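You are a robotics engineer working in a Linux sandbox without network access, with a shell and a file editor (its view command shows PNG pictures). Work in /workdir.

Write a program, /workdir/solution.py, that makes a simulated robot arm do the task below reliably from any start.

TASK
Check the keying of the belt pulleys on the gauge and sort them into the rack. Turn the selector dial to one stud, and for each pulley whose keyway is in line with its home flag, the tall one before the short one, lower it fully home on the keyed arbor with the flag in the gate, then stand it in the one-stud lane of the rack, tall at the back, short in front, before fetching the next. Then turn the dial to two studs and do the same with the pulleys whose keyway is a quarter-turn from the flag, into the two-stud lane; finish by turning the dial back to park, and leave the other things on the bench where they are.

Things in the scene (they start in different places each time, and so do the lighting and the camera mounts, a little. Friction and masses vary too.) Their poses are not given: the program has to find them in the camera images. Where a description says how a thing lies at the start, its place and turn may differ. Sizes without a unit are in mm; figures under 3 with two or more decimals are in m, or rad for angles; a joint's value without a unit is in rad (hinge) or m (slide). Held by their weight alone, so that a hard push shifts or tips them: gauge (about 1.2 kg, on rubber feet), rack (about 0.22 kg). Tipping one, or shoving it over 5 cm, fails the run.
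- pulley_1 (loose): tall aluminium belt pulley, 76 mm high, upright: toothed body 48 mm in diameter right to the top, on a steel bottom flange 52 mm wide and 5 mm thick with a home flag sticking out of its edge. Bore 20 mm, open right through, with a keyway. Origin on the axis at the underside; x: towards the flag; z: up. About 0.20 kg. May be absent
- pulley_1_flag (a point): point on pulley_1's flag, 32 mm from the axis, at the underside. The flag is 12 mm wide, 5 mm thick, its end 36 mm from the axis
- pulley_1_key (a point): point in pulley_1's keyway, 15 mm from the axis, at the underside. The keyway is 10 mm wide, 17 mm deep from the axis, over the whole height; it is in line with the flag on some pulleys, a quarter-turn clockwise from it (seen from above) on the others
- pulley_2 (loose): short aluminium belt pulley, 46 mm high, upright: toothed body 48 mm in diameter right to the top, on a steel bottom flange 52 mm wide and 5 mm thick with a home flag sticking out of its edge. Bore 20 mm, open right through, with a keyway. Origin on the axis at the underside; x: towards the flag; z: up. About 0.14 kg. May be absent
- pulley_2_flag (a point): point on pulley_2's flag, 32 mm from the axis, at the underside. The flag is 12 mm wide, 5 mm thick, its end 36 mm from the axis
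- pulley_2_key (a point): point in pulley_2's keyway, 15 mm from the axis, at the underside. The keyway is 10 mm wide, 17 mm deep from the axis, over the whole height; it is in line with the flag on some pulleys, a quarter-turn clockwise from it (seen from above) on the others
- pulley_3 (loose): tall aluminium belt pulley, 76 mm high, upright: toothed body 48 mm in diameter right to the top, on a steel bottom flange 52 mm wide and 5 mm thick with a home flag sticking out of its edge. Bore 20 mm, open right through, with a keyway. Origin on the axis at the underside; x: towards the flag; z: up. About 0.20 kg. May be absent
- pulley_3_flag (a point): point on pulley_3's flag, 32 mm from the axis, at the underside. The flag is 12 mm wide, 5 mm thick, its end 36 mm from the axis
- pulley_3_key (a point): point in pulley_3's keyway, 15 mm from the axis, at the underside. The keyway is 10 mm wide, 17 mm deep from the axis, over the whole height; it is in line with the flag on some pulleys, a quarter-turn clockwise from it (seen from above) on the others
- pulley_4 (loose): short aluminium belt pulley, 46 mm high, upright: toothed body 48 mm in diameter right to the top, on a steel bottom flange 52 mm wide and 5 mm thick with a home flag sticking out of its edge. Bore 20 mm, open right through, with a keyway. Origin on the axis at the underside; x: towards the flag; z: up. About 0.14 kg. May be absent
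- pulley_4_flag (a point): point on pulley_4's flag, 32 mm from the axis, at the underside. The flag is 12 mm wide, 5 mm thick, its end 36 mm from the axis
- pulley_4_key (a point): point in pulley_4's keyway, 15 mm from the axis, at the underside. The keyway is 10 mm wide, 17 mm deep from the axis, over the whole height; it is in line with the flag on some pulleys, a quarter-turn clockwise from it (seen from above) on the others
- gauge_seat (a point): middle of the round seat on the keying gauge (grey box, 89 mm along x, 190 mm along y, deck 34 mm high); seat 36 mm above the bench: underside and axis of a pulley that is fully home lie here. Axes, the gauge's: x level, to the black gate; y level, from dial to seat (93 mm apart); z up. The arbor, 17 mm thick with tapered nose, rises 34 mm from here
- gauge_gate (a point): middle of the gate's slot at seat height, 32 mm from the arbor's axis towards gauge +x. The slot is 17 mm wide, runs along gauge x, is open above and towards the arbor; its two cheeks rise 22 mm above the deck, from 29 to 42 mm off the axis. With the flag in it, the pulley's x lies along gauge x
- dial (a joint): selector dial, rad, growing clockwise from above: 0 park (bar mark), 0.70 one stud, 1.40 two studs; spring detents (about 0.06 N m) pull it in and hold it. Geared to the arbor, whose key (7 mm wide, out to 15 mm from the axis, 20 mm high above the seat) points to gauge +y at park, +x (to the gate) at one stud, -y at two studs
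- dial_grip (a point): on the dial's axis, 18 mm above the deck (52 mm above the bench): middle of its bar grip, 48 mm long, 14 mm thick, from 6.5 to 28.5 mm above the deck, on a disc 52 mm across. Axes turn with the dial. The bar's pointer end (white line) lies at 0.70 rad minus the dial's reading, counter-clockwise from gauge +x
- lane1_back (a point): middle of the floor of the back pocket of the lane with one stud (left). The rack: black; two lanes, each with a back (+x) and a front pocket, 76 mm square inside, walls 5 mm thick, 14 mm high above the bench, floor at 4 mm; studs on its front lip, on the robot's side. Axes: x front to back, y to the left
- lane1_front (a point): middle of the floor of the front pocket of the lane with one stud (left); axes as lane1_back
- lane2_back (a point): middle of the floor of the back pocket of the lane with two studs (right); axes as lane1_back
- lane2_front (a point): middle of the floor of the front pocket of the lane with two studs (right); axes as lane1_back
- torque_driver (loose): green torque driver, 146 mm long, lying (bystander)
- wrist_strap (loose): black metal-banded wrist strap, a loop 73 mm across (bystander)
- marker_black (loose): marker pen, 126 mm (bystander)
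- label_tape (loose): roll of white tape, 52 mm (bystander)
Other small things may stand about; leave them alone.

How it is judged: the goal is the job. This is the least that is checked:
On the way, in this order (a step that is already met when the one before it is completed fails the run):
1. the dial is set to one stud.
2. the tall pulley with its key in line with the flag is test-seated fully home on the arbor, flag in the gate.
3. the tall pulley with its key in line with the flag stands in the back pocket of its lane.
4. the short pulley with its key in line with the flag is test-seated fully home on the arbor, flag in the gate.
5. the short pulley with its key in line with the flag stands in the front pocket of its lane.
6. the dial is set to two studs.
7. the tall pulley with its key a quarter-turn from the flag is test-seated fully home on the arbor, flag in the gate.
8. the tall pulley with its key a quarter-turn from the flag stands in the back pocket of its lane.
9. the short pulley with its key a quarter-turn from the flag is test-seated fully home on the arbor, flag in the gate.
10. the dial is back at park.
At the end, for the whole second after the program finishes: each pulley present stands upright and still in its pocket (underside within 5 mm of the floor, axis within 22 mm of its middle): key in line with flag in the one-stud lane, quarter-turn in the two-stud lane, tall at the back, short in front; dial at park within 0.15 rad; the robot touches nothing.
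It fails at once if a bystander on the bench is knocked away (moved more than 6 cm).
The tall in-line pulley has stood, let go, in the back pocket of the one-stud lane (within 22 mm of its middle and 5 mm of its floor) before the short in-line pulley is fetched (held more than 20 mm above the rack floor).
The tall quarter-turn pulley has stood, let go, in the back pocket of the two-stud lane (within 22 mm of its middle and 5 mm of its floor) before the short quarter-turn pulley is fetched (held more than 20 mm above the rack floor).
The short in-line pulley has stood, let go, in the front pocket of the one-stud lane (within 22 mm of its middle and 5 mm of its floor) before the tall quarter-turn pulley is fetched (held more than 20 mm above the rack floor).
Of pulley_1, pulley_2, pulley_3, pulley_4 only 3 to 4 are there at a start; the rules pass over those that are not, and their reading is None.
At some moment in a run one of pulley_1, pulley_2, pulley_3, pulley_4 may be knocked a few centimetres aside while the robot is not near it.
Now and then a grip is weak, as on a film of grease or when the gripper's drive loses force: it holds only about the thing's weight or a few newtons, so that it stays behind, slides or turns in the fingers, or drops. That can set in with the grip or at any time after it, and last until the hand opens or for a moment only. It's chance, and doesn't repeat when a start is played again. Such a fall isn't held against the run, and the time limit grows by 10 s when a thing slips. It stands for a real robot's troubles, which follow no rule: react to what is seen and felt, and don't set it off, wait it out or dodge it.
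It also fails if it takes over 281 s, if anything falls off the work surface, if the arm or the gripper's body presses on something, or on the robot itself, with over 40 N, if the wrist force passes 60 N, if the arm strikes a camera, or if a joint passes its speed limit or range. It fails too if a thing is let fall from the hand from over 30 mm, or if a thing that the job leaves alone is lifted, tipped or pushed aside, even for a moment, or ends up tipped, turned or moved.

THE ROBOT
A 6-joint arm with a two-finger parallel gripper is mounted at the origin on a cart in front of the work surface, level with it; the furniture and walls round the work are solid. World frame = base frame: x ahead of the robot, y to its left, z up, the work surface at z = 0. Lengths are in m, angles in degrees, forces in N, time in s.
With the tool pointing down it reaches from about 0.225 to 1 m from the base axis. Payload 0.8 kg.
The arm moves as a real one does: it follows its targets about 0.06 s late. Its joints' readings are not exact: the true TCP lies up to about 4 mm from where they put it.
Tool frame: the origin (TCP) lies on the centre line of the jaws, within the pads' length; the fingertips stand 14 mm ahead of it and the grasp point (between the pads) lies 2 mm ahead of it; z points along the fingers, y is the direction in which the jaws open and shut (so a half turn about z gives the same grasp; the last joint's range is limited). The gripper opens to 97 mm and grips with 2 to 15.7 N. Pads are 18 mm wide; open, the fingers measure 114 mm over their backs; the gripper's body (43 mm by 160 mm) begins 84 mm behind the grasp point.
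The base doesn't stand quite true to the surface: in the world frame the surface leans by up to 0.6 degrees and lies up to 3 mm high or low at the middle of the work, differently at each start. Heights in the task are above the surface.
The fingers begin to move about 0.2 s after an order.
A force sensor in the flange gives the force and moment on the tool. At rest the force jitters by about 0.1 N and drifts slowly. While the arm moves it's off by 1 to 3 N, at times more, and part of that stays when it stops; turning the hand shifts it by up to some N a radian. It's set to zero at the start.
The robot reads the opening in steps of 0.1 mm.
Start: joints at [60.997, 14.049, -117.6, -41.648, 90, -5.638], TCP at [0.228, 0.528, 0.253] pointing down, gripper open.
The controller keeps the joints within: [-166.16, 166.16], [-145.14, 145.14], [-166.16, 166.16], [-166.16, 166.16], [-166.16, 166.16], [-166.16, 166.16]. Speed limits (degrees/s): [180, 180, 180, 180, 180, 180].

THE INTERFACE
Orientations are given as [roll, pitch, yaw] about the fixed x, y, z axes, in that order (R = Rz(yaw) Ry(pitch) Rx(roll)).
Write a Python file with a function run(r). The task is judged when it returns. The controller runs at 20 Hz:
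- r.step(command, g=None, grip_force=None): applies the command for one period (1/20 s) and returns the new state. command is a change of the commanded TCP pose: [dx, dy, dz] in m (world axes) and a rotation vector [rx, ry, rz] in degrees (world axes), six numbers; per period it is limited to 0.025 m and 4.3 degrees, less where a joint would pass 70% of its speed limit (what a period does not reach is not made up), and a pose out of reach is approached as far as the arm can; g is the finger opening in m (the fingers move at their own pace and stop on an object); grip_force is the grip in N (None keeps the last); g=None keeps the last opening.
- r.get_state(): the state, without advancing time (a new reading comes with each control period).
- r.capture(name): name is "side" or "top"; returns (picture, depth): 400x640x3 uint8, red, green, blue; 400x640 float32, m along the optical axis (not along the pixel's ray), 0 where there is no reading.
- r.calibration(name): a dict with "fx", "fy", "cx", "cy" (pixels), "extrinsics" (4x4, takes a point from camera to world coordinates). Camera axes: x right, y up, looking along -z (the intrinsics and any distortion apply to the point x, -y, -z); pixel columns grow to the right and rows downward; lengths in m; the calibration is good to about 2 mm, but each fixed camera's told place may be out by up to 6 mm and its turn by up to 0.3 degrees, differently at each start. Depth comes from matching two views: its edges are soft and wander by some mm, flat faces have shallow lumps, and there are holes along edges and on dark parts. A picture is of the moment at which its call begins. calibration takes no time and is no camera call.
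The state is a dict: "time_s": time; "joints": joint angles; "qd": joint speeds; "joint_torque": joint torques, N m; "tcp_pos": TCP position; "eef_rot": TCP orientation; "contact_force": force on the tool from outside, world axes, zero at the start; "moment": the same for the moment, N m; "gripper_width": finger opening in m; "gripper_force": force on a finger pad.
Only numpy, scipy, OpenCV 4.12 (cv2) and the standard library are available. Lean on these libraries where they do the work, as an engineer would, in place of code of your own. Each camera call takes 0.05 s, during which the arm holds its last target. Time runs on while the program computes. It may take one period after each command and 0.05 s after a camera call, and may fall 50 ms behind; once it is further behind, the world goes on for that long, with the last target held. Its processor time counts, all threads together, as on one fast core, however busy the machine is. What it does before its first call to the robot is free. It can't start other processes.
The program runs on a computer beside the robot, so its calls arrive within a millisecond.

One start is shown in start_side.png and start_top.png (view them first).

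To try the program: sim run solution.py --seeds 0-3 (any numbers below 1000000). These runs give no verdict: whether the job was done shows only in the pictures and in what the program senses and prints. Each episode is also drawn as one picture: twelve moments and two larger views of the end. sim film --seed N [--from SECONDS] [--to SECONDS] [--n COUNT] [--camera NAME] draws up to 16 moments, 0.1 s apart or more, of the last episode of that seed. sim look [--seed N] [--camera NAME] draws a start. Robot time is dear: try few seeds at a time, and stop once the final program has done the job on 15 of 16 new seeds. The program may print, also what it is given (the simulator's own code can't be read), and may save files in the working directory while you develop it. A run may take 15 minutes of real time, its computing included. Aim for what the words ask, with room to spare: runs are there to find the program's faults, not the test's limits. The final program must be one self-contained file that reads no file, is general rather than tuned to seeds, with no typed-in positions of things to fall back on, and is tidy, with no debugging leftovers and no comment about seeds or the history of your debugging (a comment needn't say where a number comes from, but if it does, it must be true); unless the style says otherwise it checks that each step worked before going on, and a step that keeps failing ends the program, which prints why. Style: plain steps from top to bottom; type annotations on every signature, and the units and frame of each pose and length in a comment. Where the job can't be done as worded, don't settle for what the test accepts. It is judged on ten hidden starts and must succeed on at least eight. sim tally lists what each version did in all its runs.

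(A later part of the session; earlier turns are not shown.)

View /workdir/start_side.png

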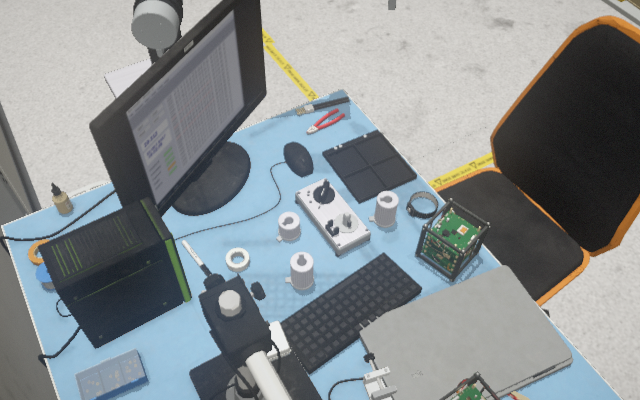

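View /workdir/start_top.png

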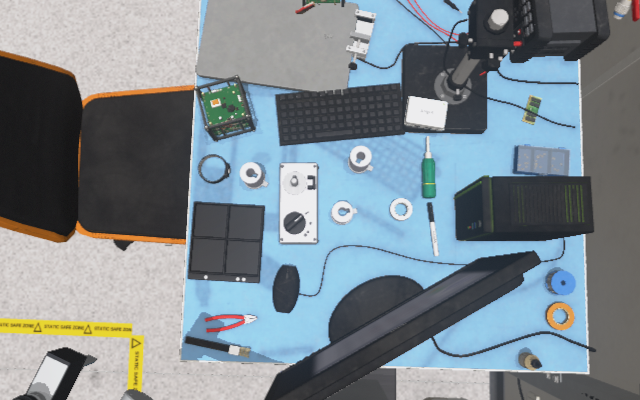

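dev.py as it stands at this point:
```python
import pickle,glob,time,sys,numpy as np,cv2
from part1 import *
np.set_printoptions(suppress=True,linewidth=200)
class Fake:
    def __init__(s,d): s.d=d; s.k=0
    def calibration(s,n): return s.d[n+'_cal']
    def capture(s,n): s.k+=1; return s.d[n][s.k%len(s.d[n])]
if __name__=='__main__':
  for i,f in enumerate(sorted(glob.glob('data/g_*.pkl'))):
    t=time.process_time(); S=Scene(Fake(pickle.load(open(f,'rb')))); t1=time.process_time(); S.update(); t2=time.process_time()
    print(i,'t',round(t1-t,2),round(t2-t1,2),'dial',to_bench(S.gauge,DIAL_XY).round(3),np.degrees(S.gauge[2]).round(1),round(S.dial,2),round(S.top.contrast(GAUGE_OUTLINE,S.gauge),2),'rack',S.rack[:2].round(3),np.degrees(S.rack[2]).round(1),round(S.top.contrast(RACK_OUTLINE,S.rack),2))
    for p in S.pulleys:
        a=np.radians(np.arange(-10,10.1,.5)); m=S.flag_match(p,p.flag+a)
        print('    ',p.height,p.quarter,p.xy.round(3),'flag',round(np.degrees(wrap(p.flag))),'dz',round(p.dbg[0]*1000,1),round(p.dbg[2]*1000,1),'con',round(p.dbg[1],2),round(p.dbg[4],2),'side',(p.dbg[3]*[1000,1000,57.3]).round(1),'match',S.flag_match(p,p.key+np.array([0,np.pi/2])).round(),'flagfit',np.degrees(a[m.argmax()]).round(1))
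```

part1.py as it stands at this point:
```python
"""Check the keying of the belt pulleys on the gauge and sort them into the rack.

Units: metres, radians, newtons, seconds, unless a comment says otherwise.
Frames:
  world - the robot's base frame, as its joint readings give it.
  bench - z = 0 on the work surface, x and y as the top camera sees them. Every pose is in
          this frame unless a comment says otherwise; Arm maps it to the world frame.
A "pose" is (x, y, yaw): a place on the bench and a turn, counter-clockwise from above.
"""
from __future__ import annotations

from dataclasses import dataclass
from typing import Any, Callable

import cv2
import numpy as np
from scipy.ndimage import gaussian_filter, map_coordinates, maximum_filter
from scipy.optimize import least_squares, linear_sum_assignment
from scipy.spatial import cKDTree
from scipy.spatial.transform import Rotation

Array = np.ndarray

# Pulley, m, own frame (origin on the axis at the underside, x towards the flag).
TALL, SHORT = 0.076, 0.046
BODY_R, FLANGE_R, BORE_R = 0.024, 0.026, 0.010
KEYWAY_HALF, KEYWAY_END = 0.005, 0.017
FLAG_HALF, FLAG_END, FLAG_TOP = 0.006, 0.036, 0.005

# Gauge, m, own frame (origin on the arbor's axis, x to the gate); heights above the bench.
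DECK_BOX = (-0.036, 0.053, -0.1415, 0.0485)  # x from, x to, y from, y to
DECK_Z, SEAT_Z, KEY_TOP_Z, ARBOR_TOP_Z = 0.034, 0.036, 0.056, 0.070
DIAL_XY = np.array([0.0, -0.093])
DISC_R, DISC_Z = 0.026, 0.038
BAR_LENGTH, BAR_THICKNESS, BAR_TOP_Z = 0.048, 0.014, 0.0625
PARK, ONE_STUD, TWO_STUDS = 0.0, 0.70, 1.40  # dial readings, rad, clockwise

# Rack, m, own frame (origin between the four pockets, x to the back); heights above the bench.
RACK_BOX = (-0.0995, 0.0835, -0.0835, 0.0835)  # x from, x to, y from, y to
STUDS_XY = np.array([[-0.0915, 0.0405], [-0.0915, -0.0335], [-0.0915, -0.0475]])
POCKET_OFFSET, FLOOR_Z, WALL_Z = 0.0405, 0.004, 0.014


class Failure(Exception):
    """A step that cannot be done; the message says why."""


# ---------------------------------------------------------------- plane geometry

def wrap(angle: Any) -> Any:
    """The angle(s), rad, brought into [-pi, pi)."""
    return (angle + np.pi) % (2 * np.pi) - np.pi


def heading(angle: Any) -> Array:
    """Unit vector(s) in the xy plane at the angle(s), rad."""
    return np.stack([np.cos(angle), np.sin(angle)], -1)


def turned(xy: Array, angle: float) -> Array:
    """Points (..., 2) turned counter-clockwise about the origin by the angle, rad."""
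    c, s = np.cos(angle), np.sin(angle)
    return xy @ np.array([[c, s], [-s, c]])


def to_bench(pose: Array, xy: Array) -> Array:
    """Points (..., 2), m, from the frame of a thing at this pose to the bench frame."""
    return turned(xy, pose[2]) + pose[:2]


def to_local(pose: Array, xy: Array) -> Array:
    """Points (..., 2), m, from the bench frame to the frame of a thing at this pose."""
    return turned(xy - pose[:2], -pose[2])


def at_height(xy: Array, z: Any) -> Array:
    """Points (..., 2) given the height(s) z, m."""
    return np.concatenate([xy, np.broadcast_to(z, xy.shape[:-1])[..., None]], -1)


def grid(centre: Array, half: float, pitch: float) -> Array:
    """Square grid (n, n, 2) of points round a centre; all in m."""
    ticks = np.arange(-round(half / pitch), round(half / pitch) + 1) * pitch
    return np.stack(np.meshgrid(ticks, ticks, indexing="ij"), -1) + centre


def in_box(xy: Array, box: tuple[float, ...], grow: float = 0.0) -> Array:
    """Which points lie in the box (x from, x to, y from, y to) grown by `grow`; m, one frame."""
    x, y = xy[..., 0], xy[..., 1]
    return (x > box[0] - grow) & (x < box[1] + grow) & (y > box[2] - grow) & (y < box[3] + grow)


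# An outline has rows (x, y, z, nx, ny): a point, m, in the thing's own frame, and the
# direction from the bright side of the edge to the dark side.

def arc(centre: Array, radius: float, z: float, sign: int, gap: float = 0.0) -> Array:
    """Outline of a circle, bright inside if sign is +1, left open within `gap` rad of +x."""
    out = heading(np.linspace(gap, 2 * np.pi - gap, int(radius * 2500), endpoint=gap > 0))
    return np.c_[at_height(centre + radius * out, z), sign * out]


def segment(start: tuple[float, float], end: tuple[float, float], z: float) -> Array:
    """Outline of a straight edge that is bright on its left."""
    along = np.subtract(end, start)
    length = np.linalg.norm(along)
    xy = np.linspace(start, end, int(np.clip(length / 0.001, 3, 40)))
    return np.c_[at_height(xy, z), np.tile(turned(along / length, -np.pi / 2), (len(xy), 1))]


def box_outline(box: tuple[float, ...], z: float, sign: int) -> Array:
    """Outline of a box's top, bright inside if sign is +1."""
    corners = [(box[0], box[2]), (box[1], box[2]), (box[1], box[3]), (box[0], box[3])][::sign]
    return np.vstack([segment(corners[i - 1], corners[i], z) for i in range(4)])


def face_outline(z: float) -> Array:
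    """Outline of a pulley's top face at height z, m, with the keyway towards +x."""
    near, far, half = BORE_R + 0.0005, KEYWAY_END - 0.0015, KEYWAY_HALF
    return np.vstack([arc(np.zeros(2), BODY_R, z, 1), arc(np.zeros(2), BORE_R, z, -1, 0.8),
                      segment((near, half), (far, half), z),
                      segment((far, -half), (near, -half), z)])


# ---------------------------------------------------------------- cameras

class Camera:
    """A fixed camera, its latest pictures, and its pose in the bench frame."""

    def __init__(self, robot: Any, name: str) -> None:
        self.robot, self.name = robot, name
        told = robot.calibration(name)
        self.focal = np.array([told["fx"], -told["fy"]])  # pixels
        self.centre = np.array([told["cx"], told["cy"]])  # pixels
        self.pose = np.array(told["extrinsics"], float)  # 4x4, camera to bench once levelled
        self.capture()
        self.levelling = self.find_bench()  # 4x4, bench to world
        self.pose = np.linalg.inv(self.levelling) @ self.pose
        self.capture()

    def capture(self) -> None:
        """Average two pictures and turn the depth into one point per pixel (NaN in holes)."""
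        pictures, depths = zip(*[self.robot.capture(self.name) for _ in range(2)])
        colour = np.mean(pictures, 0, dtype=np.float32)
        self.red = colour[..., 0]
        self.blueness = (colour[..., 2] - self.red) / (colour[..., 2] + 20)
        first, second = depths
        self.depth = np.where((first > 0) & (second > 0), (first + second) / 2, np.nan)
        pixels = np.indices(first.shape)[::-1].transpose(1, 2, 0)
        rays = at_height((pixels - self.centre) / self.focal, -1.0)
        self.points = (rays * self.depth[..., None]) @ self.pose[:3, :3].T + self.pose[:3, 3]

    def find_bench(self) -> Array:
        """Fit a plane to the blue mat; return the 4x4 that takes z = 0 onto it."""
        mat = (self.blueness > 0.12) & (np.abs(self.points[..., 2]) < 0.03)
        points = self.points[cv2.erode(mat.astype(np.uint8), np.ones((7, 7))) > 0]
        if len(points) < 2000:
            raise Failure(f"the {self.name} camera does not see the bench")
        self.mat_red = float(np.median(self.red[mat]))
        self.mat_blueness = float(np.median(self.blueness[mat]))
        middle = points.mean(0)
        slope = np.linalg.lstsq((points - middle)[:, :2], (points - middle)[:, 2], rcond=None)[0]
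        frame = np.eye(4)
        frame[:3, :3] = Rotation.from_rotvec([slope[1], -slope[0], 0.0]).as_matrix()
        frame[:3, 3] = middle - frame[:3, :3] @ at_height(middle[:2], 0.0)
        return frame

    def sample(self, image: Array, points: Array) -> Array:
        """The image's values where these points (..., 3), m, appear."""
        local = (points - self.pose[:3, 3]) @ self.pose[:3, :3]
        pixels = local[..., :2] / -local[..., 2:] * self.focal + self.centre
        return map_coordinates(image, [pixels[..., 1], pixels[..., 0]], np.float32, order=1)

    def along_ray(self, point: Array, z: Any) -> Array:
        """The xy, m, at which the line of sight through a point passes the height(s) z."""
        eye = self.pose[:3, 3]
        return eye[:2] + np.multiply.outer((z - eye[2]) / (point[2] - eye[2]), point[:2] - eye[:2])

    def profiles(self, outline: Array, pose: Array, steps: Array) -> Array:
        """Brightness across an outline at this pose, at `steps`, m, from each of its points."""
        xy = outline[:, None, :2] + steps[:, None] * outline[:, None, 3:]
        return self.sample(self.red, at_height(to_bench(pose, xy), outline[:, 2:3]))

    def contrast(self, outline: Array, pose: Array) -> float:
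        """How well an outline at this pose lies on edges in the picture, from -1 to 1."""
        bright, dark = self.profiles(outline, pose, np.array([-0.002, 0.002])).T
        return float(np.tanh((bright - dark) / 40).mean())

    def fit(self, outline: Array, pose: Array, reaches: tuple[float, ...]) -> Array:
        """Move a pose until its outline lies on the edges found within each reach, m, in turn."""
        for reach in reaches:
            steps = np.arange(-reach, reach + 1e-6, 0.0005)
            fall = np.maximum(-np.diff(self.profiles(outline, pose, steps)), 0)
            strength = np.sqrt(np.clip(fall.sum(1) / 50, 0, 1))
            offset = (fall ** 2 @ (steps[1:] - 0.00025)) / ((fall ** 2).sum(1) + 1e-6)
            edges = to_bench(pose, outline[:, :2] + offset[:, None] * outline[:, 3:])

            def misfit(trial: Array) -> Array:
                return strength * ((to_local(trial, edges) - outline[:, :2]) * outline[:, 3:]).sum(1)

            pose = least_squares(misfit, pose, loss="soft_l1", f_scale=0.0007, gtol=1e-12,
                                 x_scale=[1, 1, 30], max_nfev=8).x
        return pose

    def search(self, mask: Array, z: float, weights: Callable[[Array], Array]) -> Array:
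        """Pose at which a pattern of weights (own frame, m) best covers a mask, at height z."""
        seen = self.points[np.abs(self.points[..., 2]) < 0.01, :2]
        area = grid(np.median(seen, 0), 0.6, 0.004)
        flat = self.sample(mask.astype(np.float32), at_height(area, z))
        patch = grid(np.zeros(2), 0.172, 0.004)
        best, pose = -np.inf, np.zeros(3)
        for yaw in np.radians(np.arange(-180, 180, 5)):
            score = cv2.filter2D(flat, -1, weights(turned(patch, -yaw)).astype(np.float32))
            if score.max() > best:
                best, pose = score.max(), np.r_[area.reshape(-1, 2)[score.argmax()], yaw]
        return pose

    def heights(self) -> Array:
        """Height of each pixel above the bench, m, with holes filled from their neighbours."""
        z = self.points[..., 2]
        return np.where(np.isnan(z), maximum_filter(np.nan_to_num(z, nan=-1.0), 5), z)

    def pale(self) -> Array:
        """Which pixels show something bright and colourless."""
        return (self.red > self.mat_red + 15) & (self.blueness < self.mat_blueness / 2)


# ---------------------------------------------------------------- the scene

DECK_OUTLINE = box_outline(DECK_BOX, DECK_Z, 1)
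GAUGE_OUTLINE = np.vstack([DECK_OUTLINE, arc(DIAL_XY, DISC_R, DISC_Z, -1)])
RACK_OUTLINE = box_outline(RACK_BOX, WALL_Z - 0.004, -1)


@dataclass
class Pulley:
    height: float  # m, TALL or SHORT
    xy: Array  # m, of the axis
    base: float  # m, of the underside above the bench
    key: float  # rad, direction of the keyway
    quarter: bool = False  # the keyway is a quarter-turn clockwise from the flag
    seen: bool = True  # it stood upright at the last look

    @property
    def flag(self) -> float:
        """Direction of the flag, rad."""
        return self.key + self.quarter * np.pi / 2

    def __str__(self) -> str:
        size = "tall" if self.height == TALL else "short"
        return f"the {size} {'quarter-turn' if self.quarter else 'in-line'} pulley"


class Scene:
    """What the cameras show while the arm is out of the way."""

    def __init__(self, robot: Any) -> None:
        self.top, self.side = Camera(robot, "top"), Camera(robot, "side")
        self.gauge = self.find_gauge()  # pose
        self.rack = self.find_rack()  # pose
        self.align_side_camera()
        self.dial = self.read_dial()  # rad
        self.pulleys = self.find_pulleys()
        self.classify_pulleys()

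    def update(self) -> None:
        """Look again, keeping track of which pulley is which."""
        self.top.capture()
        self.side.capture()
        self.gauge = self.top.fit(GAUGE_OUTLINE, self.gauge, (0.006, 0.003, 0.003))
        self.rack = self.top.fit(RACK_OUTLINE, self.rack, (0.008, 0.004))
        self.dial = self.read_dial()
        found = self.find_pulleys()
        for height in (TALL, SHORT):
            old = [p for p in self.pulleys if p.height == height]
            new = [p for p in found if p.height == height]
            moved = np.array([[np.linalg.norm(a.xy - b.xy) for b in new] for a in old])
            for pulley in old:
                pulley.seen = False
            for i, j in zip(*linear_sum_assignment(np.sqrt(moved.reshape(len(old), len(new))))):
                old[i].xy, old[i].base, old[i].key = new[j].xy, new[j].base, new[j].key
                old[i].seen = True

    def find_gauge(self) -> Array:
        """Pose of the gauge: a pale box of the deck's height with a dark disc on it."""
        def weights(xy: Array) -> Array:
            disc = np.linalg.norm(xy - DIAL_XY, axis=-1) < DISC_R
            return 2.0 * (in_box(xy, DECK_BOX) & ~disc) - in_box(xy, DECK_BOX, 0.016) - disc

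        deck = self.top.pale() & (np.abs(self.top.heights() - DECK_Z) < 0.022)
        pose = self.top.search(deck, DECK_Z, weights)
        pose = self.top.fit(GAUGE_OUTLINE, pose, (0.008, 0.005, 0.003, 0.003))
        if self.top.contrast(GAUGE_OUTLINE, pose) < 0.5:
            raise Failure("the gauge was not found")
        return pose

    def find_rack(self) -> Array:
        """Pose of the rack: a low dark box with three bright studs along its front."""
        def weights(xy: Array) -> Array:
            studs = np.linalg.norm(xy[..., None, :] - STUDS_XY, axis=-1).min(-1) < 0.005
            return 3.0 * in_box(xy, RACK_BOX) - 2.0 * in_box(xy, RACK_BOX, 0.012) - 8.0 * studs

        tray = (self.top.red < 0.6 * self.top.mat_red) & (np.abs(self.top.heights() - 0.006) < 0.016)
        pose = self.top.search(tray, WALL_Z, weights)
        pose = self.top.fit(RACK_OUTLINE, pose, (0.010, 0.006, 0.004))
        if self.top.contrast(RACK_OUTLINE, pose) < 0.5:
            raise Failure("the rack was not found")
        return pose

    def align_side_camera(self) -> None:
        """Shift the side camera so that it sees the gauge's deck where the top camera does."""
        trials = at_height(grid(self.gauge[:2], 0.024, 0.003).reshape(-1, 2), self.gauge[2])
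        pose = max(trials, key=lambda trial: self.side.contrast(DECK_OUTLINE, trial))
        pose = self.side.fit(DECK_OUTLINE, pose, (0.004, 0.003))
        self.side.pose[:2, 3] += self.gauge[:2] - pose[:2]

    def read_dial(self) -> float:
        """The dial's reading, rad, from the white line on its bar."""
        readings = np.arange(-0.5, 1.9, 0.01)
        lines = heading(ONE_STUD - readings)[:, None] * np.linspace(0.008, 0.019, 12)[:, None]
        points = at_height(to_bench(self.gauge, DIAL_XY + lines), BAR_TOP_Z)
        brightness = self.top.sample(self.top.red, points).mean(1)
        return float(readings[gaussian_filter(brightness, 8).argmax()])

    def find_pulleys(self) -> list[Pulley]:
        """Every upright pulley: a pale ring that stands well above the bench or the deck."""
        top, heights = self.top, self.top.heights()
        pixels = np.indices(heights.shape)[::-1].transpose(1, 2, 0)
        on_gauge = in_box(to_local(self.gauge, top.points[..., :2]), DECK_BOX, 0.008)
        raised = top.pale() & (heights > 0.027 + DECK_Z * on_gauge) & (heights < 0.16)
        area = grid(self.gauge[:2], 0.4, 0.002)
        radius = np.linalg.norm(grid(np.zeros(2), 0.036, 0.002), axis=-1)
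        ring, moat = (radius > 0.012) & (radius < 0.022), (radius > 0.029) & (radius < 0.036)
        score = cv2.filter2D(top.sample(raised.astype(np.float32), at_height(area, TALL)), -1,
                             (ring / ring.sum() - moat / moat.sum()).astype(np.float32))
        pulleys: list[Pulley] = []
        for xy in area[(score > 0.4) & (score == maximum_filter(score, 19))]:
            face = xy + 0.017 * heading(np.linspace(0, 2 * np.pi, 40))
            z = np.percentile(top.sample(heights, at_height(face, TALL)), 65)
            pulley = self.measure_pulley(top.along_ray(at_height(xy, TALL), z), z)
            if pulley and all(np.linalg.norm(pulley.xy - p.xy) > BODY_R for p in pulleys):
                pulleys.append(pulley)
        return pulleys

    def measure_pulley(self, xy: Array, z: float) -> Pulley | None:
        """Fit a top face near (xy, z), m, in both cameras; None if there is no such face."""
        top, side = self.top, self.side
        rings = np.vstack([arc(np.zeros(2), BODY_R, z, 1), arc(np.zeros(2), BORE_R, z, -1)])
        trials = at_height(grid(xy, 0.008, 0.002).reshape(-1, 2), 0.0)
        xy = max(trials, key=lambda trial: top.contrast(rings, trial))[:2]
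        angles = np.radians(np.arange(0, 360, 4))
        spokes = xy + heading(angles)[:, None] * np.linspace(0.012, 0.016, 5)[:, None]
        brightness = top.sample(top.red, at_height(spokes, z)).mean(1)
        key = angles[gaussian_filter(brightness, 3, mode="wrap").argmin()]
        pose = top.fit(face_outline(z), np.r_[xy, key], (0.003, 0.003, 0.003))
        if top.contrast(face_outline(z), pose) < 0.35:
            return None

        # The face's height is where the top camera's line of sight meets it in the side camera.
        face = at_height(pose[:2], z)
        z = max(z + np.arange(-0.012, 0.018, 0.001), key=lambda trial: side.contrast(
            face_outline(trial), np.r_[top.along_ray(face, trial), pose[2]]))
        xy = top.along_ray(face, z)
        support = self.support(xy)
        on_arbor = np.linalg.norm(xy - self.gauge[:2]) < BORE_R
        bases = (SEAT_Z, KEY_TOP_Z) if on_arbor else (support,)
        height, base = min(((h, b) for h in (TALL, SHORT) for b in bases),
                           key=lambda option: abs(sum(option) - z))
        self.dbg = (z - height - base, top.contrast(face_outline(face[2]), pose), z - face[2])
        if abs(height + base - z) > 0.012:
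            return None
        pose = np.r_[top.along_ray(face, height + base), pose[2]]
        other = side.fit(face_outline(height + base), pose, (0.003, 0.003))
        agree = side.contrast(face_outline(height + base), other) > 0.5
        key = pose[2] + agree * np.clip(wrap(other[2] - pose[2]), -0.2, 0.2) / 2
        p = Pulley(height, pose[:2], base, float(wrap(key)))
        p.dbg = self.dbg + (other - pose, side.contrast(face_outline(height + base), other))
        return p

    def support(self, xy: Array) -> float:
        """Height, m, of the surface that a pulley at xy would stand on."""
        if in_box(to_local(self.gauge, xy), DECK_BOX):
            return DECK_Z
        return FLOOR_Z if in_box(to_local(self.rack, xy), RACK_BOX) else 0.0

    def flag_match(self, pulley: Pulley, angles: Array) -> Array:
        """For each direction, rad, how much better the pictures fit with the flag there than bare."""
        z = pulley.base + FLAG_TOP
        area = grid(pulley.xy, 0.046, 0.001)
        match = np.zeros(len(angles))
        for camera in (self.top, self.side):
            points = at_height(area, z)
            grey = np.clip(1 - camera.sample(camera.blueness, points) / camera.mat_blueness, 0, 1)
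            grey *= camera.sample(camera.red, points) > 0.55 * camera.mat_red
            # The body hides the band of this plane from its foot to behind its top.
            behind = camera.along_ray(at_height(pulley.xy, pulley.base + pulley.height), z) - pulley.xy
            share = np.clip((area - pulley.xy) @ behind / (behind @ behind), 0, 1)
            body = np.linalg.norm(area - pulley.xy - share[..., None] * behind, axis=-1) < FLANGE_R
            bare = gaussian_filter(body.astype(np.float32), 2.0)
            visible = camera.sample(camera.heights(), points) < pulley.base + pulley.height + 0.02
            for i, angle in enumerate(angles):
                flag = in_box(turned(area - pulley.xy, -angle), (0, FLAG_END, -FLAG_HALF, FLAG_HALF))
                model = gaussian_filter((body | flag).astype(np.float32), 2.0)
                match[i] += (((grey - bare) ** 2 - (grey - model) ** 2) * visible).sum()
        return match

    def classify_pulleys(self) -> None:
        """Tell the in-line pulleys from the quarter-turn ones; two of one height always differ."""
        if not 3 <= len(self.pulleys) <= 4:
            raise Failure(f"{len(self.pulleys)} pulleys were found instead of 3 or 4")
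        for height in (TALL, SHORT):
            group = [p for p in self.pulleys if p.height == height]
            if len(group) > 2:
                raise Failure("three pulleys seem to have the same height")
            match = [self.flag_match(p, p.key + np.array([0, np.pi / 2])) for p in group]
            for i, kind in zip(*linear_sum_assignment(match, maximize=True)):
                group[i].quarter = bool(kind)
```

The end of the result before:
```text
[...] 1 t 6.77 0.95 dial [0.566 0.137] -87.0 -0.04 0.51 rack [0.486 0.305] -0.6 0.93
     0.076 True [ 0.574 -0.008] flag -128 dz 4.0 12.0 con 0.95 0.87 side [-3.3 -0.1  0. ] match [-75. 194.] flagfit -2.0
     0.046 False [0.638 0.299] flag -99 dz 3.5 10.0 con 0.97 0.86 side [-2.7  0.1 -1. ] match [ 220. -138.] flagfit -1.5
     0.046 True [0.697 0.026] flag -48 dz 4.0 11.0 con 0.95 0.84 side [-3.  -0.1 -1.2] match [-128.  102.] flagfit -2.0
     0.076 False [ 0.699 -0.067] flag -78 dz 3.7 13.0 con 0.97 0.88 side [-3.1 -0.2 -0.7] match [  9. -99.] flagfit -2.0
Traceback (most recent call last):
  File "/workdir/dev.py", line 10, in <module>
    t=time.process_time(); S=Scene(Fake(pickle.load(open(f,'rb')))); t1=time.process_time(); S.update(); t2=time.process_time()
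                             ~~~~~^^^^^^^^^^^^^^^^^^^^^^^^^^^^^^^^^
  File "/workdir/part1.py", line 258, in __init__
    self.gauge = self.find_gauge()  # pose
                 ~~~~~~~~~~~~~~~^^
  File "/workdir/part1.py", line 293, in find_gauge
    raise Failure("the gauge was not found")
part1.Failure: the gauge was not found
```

```bash
cd /workdir; cat > dev2.py <<'E'
from dev import *
import part1
class S2(Scene):
    def __init__(s,r):
        s.top, s.side = Camera(r, "top"), Camera(r, "side")
o=[];pr=[]
for i,f in enumerate(sorted(glob.glob('data/g_*.pkl'))[:6]):
    S=S2(Fake(pickle.load(open(f,'rb'))))
    c=part1.Camera.contrast; part1.Camera.contrast=lambda *a:1
    S.gauge=S.find_gauge(); S.rack=S.find_rack(); part1.Camera.contrast=c
    g=S.gauge.copy(); S.align_side_camera()
    row=[]
    for cam,pose,z,out,c0 in((S.top,g,DECK_Z,GAUGE_OUTLINE,[0,-.047]),(S.side,g,DECK_Z,GAUGE_OUTLINE,[0,-.047]),(S.top,S.rack,.01,RACK_OUTLINE,[0,0])):
        G=grid(np.array(c0),.11,.00033).transpose(1,0,2)[::-1]
        im=cv2.cvtColor(cam.sample(cam.red,at_height(to_bench(pose,G),z)).astype('u1'),8)
        for p in out: cv2.circle(im,(int((p[0]-c0[0]+.11)/.00033),int((.11-p[1]+c0[1])/.00033)),1,(0,0,255))
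        row.append(im)
    o.append(np.hstack(row))
    st=np.arange(-.006,.0061,.001)
    for cam in(S.top,S.side):
      P=cam.profiles(GAUGE_OUTLINE,g,st)
      if i<2:
        for k in range(4): print(cam.name,GAUGE_OUTLINE[k*40,3:].round(),np.median(P[k*40:k*40+40],0).round())
        for q in np.array_split(P[160:],4):print('  disc',np.median(q,0).round())
cv2.imwrite('pics/a.png',np.vstack(o[:3]))
E
python3 dev2.py
```

View /workdir/pics/a.png

```text
top [-1. -0.] [247. 247. 245. 244. 216. 186. 160. 147. 140. 145. 150. 153. 156.]
top [ 0. -1.] [244. 228. 208. 175. 140. 119. 138. 156. 160. 164. 166. 166. 166.]
top [1. 0.] [241. 230. 209. 167. 141. 114. 102.  96.  93. 109. 130. 149. 158.]
top [-0.  1.] [246. 246. 246. 245. 232. 204. 165. 157. 160. 162. 163. 163. 163.]
  disc [246. 246. 246. 246. 243. 234. 198. 146. 100.  79.  67.  67.  66.]
  disc [247. 247. 247. 246. 241. 224. 187. 136.  99.  79.  70.  69.  69.]
  disc [247. 247. 247. 246. 239. 220. 175. 114.  73.  68.  61.  59.  62.]
  disc [247. 247. 247. 246. 244. 235. 184. 118.  82.  71.  69.  69.  69.]
side [-1. -0.] [237. 238. 236. 225. 206. 184. 171. 164. 161. 160. 160. 160. 160.]
side [ 0. -1.] [237. 237. 234. 230. 219. 204. 184. 170. 161. 160. 159. 159. 159.]
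side [1. 0.] [227. 211. 186. 162. 148. 137. 125. 115. 107. 104. 103. 102. 101.]
side [-0.  1.] [232. 220. 200. 182. 168. 156. 145. 133. 122. 115. 110. 108. 107.]
  disc [237. 237. 236. 233. 229. 209. 194. 161. 118.  92.  53.  46.  45.]
  disc [239. 239. 239. 239. 237. 234. 222. 193. 141.  87.  51.  50.  50.]
  disc [198. 175. 144. 113.  86.  64.  52.  49.  48.  48.  48.  48.  49.]
  disc [236. 237. 236. 213. 172. 132.  95.  63.  51.  50.  50.  50.  50.]
top [-1. -0.] [238. 234. 230. 206. 163. 124. 104. 102. 104. 109. 121. 135. 141.]
top [ 0. -1.] [209. 181. 150. 124. 103.  96.  96.  98. 107. 130. 153. 158. 161.]
top [1. 0.] [230. 213. 194. 175. 156. 151. 152. 157. 160. 163. 164. 163. 164.]
top [-0.  1.] [239. 239. 237. 232. 216. 186. 154. 148. 147. 153. 159. 160. 160.]
  disc [240. 240. 240. 239. 231. 209. 173. 126.  84.  67.  60.  58.  58.]
  disc [239. 239. 239. 238. 228. 203. 167. 122.  86.  66.  59.  57.  57.]
  disc [241. 240. 238. 237. 221. 186. 153. 109.  73.  58.  52.  49.  50.]
  disc [240. 240. 240. 239. 235. 219. 181. 123.  78.  62.  60.  60.  60.]
side [-1. -0.] [216. 216. 212. 198. 180. 167. 160. 158. 156. 157. 159. 160. 160.]
side [ 0. -1.] [218. 216. 213. 207. 197. 184. 171. 163. 162. 162. 162. 162. 162.]
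side [1. 0.] [209. 196. 176. 162. 151. 141. 131. 118. 109. 104. 101. 100. 101.]
side [-0.  1.] [209. 195. 179. 165. 154. 143. 132. 121. 114. 109. 105. 103. 101.]
  disc [218. 218. 218. 217. 215. 208. 193. 163. 128.  82.  65.  50.  41.]
  disc [217. 218. 218. 217. 216. 215. 206. 188. 151.  94.  50.  44.  44.]
  disc [184. 173. 144. 112.  80.  57.  44.  44.  43.  43.  43.  43.  43.]
  disc [217. 217. 215. 200. 163. 126.  90.  63.  50.  45.  43.  44.  44.]
```

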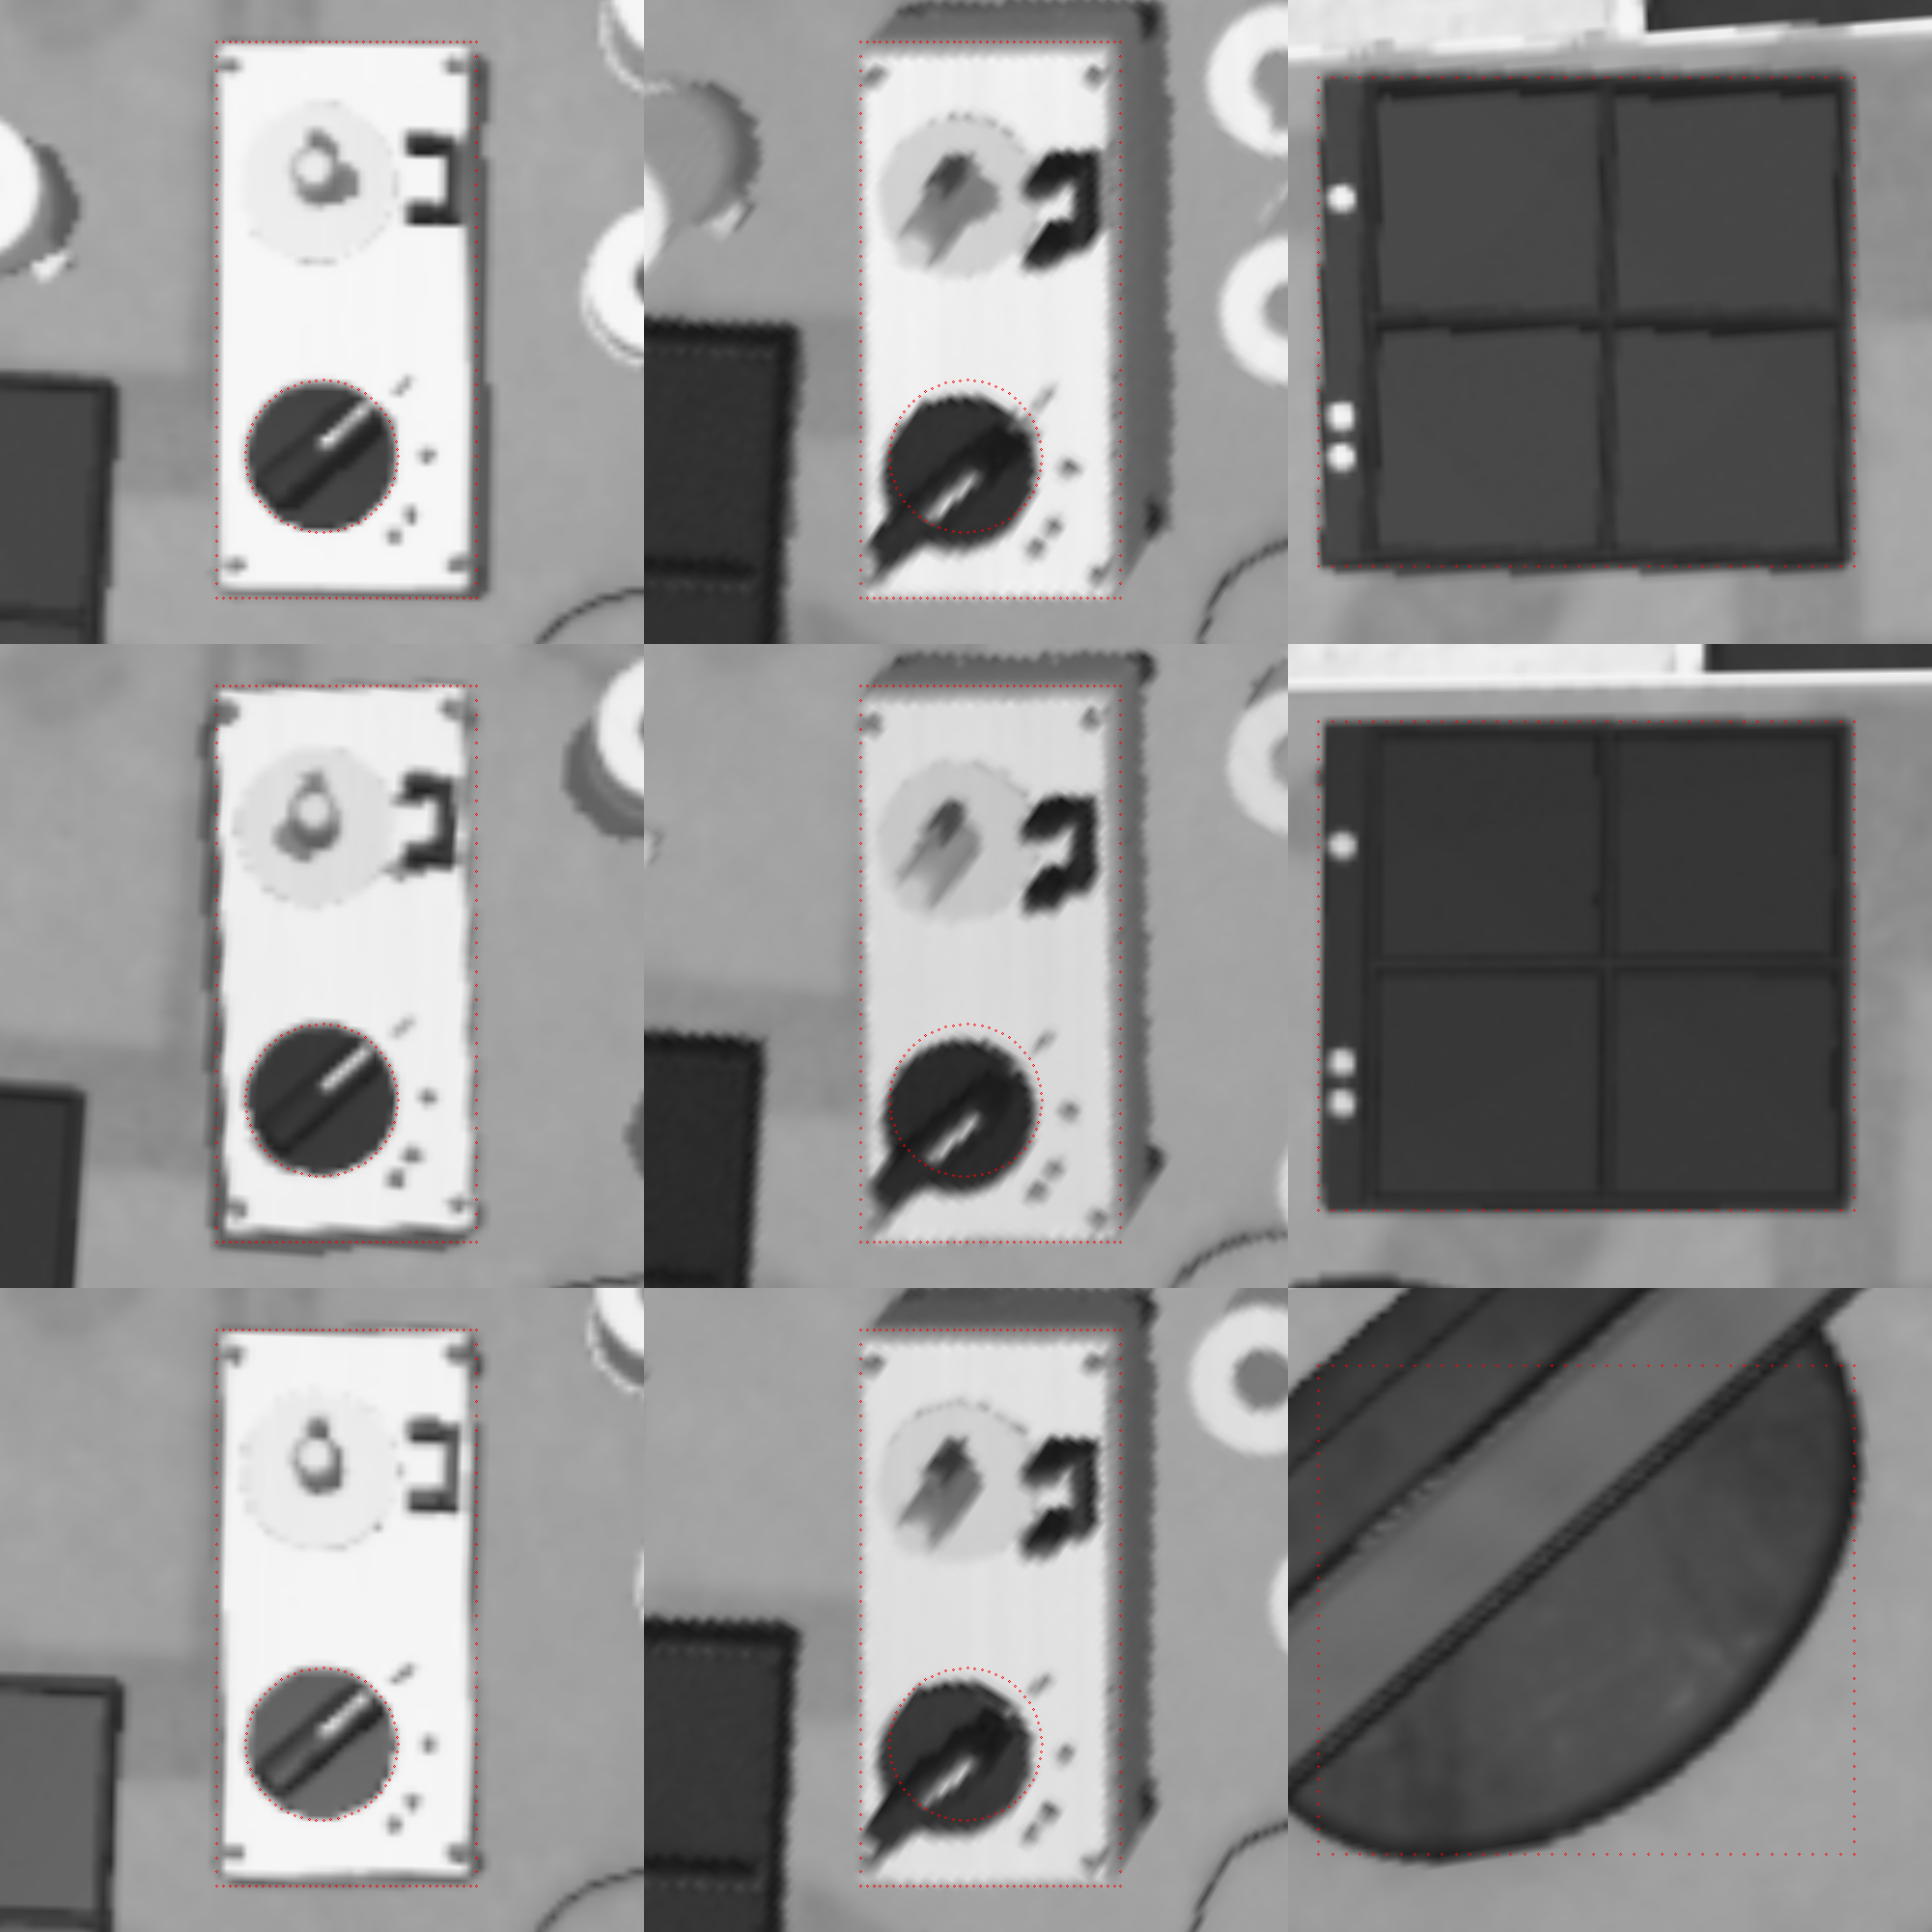

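```bash
cd /workdir; python3 - <<'E'
s=open('part1.py').read()
s=s.replace("DECK_BOX = (-0.036, 0.053, -0.1415, 0.0485)  # x from, x to, y from, y to","DECK_BOX = (-0.0345, 0.0505, -0.1390, 0.0470)  # inside the bevel: x from, x to, y from, y to")
a=s.index("    def search(self"); b=s.index("    def heights(")
s=s[:a]+'''    def search(self, mask: Array, weights: Callable[[Array], Array], outline: Array) -> Array:
        """Pose of a thing, from a mask that covers it, a pattern of weights and its outline."""
        area = grid(self.middle, 0.55, 0.005)
        flat = self.sample(mask.astype(np.float32), at_height(area, outline[0, 2]))
        patch = grid(np.zeros(2), 0.17, 0.005)
        peaks = []
        for yaw in np.radians(np.arange(-180, 180, 6)):
            score = cv2.filter2D(flat, -1, weights(turned(patch, -yaw)).astype(np.float32))
            peaks.append((score.max(), *area.reshape(-1, 2)[score.argmax()], yaw))
        pose = self.fit(outline, np.array(max(peaks)[1:]), (0.010, 0.006, 0.004, 0.003))
        return pose

'''+s[b:]
s=s.replace("        middle = points.mean(0)\n","        middle = points.mean(0)\n        self.middle = middle[:2]  # m, of the visible mat\n")
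s=s.replace('''        pose = self.top.search(deck, DECK_Z, weights)
        pose = self.top.fit(GAUGE_OUTLINE, pose, (0.008, 0.005, 0.003, 0.003))
''','''        pose = self.top.search(deck, weights, GAUGE_OUTLINE)
''')
s=s.replace('''        tray = (self.top.red < 0.6 * self.top.mat_red) & (np.abs(self.top.heights() - 0.006) < 0.016)
        pose = self.top.search(tray, WALL_Z, weights)
        pose = self.top.fit(RACK_OUTLINE, pose, (0.010, 0.006, 0.004))
''','''        top = self.top
        tray = (top.red < 0.85 * top.mat_red) & (top.blue < 0.65 * top.mat_blue)
        pose = top.search(tray & (np.abs(top.heights() - 0.006) < 0.018), weights, RACK_OUTLINE)
''')
s=s.replace('''        self.red = colour[..., 0]
        self.blueness = (colour[..., 2] - self.red) / (colour[..., 2] + 20)''','''        self.red, self.blue = colour[..., 0], colour[..., 2]
        self.blueness = (self.blue - self.red) / (self.blue + 20)''')
s=s.replace('''        self.mat_red = float(np.median(self.red[mat]))
''','''        self.mat_red, self.mat_blue = np.median(self.red[mat]), np.median(self.blue[mat])
''')
open('part1.py','w').write(s)
E
export OPENBLAS_NUM_THREADS=1; python3 dev.py
```

```text
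0 t 4.62 0.9 dial [0.561 0.141] -89.1 -0.01 0.95 rack [0.51  0.301] -2.8 0.91
     0.046 False [0.622 0.026] flag -110 dz -0.4 7.0 con 0.92 0.92 side [ 0.5 -0.3 -8. ] match [198. -61.] flagfit -0.5
     0.046 True [0.65  0.263] flag -125 dz 1.1 4.0 con 0.94 0.93 side [-0.9 -0.2 -4.8] match [-66. 202.] flagfit -3.0
     0.076 False [ 0.696 -0.085] flag -107 dz -1.9 5.0 con 0.95 0.94 side [ 1.1 -0.1  4. ] match [60. -5.] flagfit 4.5
     0.076 True [0.714 0.021] flag -81 dz -0.7 9.0 con 0.96 0.93 side [ 0.7 -0.4 -5.4] match [-79. 185.] flagfit -1.5
1 t 3.43 0.67 dial [0.567 0.137] -86.0 0.0 0.93 rack [0.486 0.305] -0.6 0.93
     0.076 True [ 0.574 -0.008] flag -127 dz 1.0 9.0 con 0.95 0.87 side [-1.   0.4  0.6] match [-75. 185.] flagfit -2.0
     0.046 False [0.638 0.299] flag -99 dz 1.3 9.0 con 0.97 0.86 side [-0.4  0.7 -3.5] match [ 218. -102.] flagfit 1.0
     0.046 True [0.697 0.026] flag -48 dz 1.4 8.0 con 0.95 0.84 side [-0.7  0.5 -1.4] match [-153.  123.] flagfit 1.0
     0.076 False [ 0.699 -0.067] flag -77 dz 0.7 10.0 con 0.97 0.88 side [-0.6  0.4 -4. ] match [  9. -74.] flagfit -2.5
2 t 4.92 0.79 dial [0.556 0.135] -89.2 -0.01 0.94 rack [0.499 0.293] -2.2 0.89
     0.046 True [0.615 0.002] flag -114 dz 0.9 7.0 con 0.92 0.9 side [-0.7  0.3 -1.4] match [-67. 200.] flagfit -1.0
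     0.046 False [0.645 0.291] flag -45 dz 0.4 6.0 con 0.97 0.92 side [-0.   0.5 -0.8] match [204. -72.] flagfit -0.5
     0.076 True [ 0.698 -0.091] flag -111 dz 1.0 8.0 con 0.96 0.94 side [-1.   0.1 -1.9] match [-69. 137.] flagfit -1.5
     0.076 False [0.706 0.02 ] flag -89 dz 0.8 12.0 con 0.95 0.91 side [-0.8 -0.   0.3] match [207. -67.] flagfit -1.0
3 t 4.2 0.87 dial [0.556 0.149] -91.9 -0.01 0.94 rack [0.533 0.304] -2.0 0.83
     0.076 False [0.591 0.005] flag -123 dz -0.6 10.0 con 0.95 0.92 side [ 0.6 -0.2 -4.5] match [181. -28.] flagfit 2.0
     0.046 True [0.677 0.244] flag -100 dz 0.7 9.0 con 0.96 0.91 side [-0.9 -0.2 -3.3] match [-62. 213.] flagfit -2.0
     0.046 False [0.68 0.03] flag -60 dz 0.4 7.0 con 0.95 0.91 side [ 0.1  0.2 -0.2] match [ 155. -104.] flagfit 0.0
     0.076 True [ 0.711 -0.056] flag -74 dz -1.0 6.0 con 0.97 0.94 side [ 0.8  0.2 -3.2] match [-75. 104.] flagfit -0.5
4 t 4.28 0.97 dial [0.573 0.136] -88.6 -0.02 0.93 rack [0.503 0.302] -1.1 0.95
     0.076 True [0.567 0.018] flag -85 dz 0.4 7.0 con 0.89 0.92 side [0.2 0.8 4.4] match [-74.  97.] flagfit 5.5
     0.046 True [0.646 0.277] flag -63 dz 2.1 8.0 con 0.93 0.92 side [-2.   0.4  1.3] match [-146.  175.] flagfit 1.5
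     0.076 False [ 0.683 -0.056] flag -119 dz 0.7 7.0 con 0.96 0.92 side [ 0.4  1.9 -7.5] match [135. -75.] flagfit -1.5
     0.046 False [0.692 0.03 ] flag -50 dz 1.9 8.0 con 0.9 0.9 side [-0.3  1.7 -2.5] match [  97. -108.] flagfit 1.0
5 t 4.22 0.81 dial [0.56  0.146] -94.3 0.01 0.91 rack [0.502 0.296] -1.8 0.93
     0.046 True [ 0.613 -0.01 ] flag -80 dz -0.0 8.0 con 0.89 0.93 side [ 0.3  0.6 -2.1] match [-75. 159.] flagfit 1.5
     0.076 False [0.663 0.245] flag -145 dz 1.6 10.0 con 0.95 0.94 side [-0.9  1.3 -0.4] match [ 192. -163.] flagfit 0.5
     0.046 False [ 0.678 -0.081] flag -49 dz 0.2 5.0 con 0.94 0.94 side [ 0.8  1.2 -1.5] match [   4. -126.] flagfit -0.5
     0.076 True [0.705 0.02 ] flag -131 dz 0.7 8.0 con 0.97 0.93 side [0.4 1.2 0.9] match [-79. 177.] flagfit 1.0
6 t 4.44 0.85 dial [0.534 0.148] -94.2 0.02 0.93 rack [0.505 0.3  ] -2.6 0.9
     0.046 True [ 0.573 -0.014] flag -94 dz 1.6 6.0 con 0.91 0.93 side [-0.7  1.6 -2.5] match [-84. 146.] flagfit -0.5
     0.046 False [ 0.694 -0.073] flag -67 dz 2.5 10.0 con 0.92 0.94 side [-1.5  1.4 -1.8] match [  19. -129.] flagfit 0.0
     0.076 False [0.702 0.012] flag -52 dz 2.2 15.0 con 0.96 0.93 side [-1.1  0.8  0.2] match [  88. -100.] flagfit 0.5
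7 t 4.31 0.73 dial [0.575 0.147] -90.9 0.0 0.95 rack [0.493 0.296] -0.6 0.91
     0.076 True [ 0.628 -0.012] flag -130 dz 2.4 11.0 con 0.98 0.94 side [-1.1  2.  -1.4] match [-66. 155.] flagfit -2.5
     0.046 True [0.654 0.249] flag -69 dz 1.2 6.0 con 0.96 0.93 side [-1.   0.2  0.4] match [-142.  189.] flagfit 1.0
     0.076 False [ 0.705 -0.073] flag -70 dz 3.3 10.0 con 0.98 0.96 side [-1.6  2.4 -0.4] match [   0. -106.] flagfit -2.0
     0.046 False [0.71 0.03] flag -106 dz 3.0 6.0 con 0.97 0.94 side [-1.4  1.7 -2.2] match [ 176. -103.] flagfit -0.5
8 t 4.25 0.71 dial [0.576 0.146] -87.7 -0.01 0.94 rack [0.529 0.305] 2.8 0.95
     0.076 False [0.608 0.036] flag -133 dz 0.3 11.0 con 0.94 0.91 side [ 0.6  0.2 -7. ] match [141. -48.] flagfit 0.0
     0.046 True [0.666 0.248] flag -51 dz 1.7 6.0 con 0.92 0.91 side [-1.5  0.4  2.7] match [-157.  179.] flagfit 1.0
     0.046 False [ 0.687 -0.065] flag -65 dz -0.4 7.0 con 0.93 0.92 side [ 1.3  1.2 -6.4] match [ 15. -77.] flagfit -2.5
     0.076 True [0.699 0.031] flag -68 dz -0.1 6.0 con 0.93 0.91 side [0.3 1.  4.3] match [-121.  101.] flagfit 4.5
9 t 4.19 0.68 dial [0.566 0.142] -88.4 -0.01 0.94 rack [0.51  0.294] 3.4 0.95
     0.076 True [0.574 0.01 ] flag -80 dz 0.7 9.0 con 0.89 0.91 side [-0.5  0.4  1.6] match [-54. 137.] flagfit 1.5
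     0.046 False [0.672 0.25 ] flag -121 dz 1.3 15.0 con 0.89 0.89 side [-0.8  0.5  0.7] match [ 184. -127.] flagfit 3.0
     0.076 False [0.684 0.019] flag -119 dz 1.4 8.0 con 0.94 0.89 side [-0.3  0.4 -8.9] match [180. -67.] flagfit -1.0
     0.046 True [ 0.715 -0.066] flag -133 dz 1.1 8.0 con 0.93 0.91 side [-0.8  0.5 -2.2] match [-73. 172.] flagfit -2.5
10 t 4.13 0.92 dial [0.568 0.152] -87.4 0.0 0.94 rack [0.526 0.305] 1.6 0.88
     0.046 False [0.588 0.008] flag -91 dz -0.1 5.0 con 0.89 0.83 side [ 0.2 -1.1 -4.6] match [181. -69.] flagfit 0.0
     0.046 True [0.672 0.248] flag -92 dz 1.4 5.0 con 0.94 0.85 side [-0.2  0.9 -4.3] match [-72. 190.] flagfit -1.5
     0.076 False [ 0.686 -0.088] flag -55 dz -1.5 6.0 con 0.96 0.87 side [ 1.1 -1.5 -1.2] match [  9. -96.] flagfit 8.5
     0.076 True [0.691 0.039] flag -83 dz -1.4 7.0 con 0.93 0.79 side [ 0.7 -0.5  2.2] match [-77. 122.] flagfit 5.5
11 t 4.16 0.68 dial [0.535 0.146] -94.2 0.0 0.93 rack [0.516 0.297] -1.3 0.82
     0.046 True [0.575 0.03 ] flag -142 dz 0.0 4.0 con 0.94 0.79 side [-0.  -0.1 -2. ] match [-74. 147.] flagfit 0.0
     0.076 True [0.654 0.238] flag -145 dz -0.1 5.0 con 0.97 0.86 side [-0.2  0.7  0.8] match [-75. 182.] flagfit -0.5
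     0.076 False [ 0.679 -0.02 ] flag -64 dz -1.3 6.0 con 0.97 0.79 side [ 0.8  0.2 -1.7] match [116. -71.] flagfit 1.0
12 t 4.2 0.9 dial [0.571 0.155] -92.4 -0.02 0.93 rack [0.503 0.304] -3.5 0.87
     0.076 True [0.6   0.041] flag -96 dz 0.0 8.0 con 0.93 0.92 side [-0.5  0.   1.2] match [-85. 184.] flagfit 3.0
     0.046 True [0.641 0.274] flag -82 dz 1.2 6.0 con 0.96 0.92 side [-0.9  0.7  1.2] match [-107.  187.] flagfit 3.0
     0.076 False [ 0.693 -0.089] flag -57 dz 0.2 10.0 con 0.98 0.95 side [-0.2  0.1 -2.8] match [   0. -126.] flagfit 9.5
     0.046 False [0.702 0.031] flag -101 dz 0.7 7.0 con 0.94 0.92 side [-0.4  0.2 -1.5] match [189. -76.] flagfit 1.0
13 t 3.9 0.75 dial [0.56  0.148] -93.5 -0.01 0.93 rack [0.528 0.301] -2.6 0.92
     0.076 True [ 0.584 -0.006] flag -62 dz 0.1 13.0 con 0.93 0.95 side [0.3 0.3 3.2] match [-97.  94.] flagfit 5.5
     0.046 True [0.654 0.245] flag -50 dz 1.9 7.0 con 0.91 0.95 side [-1.7  0.3 -2. ] match [-149.  181.] flagfit 0.0
     0.046 False [0.693 0.01 ] flag -87 dz 1.0 6.0 con 0.92 0.95 side [ 0.1  0.9 -2. ] match [166. -80.] flagfit 0.5
     0.076 False [ 0.71  -0.083] flag -95 dz 0.6 4.0 con 0.93 0.79 side [0.7 1.2 2.2] match [ 51. -43.] flagfit 0.5
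```

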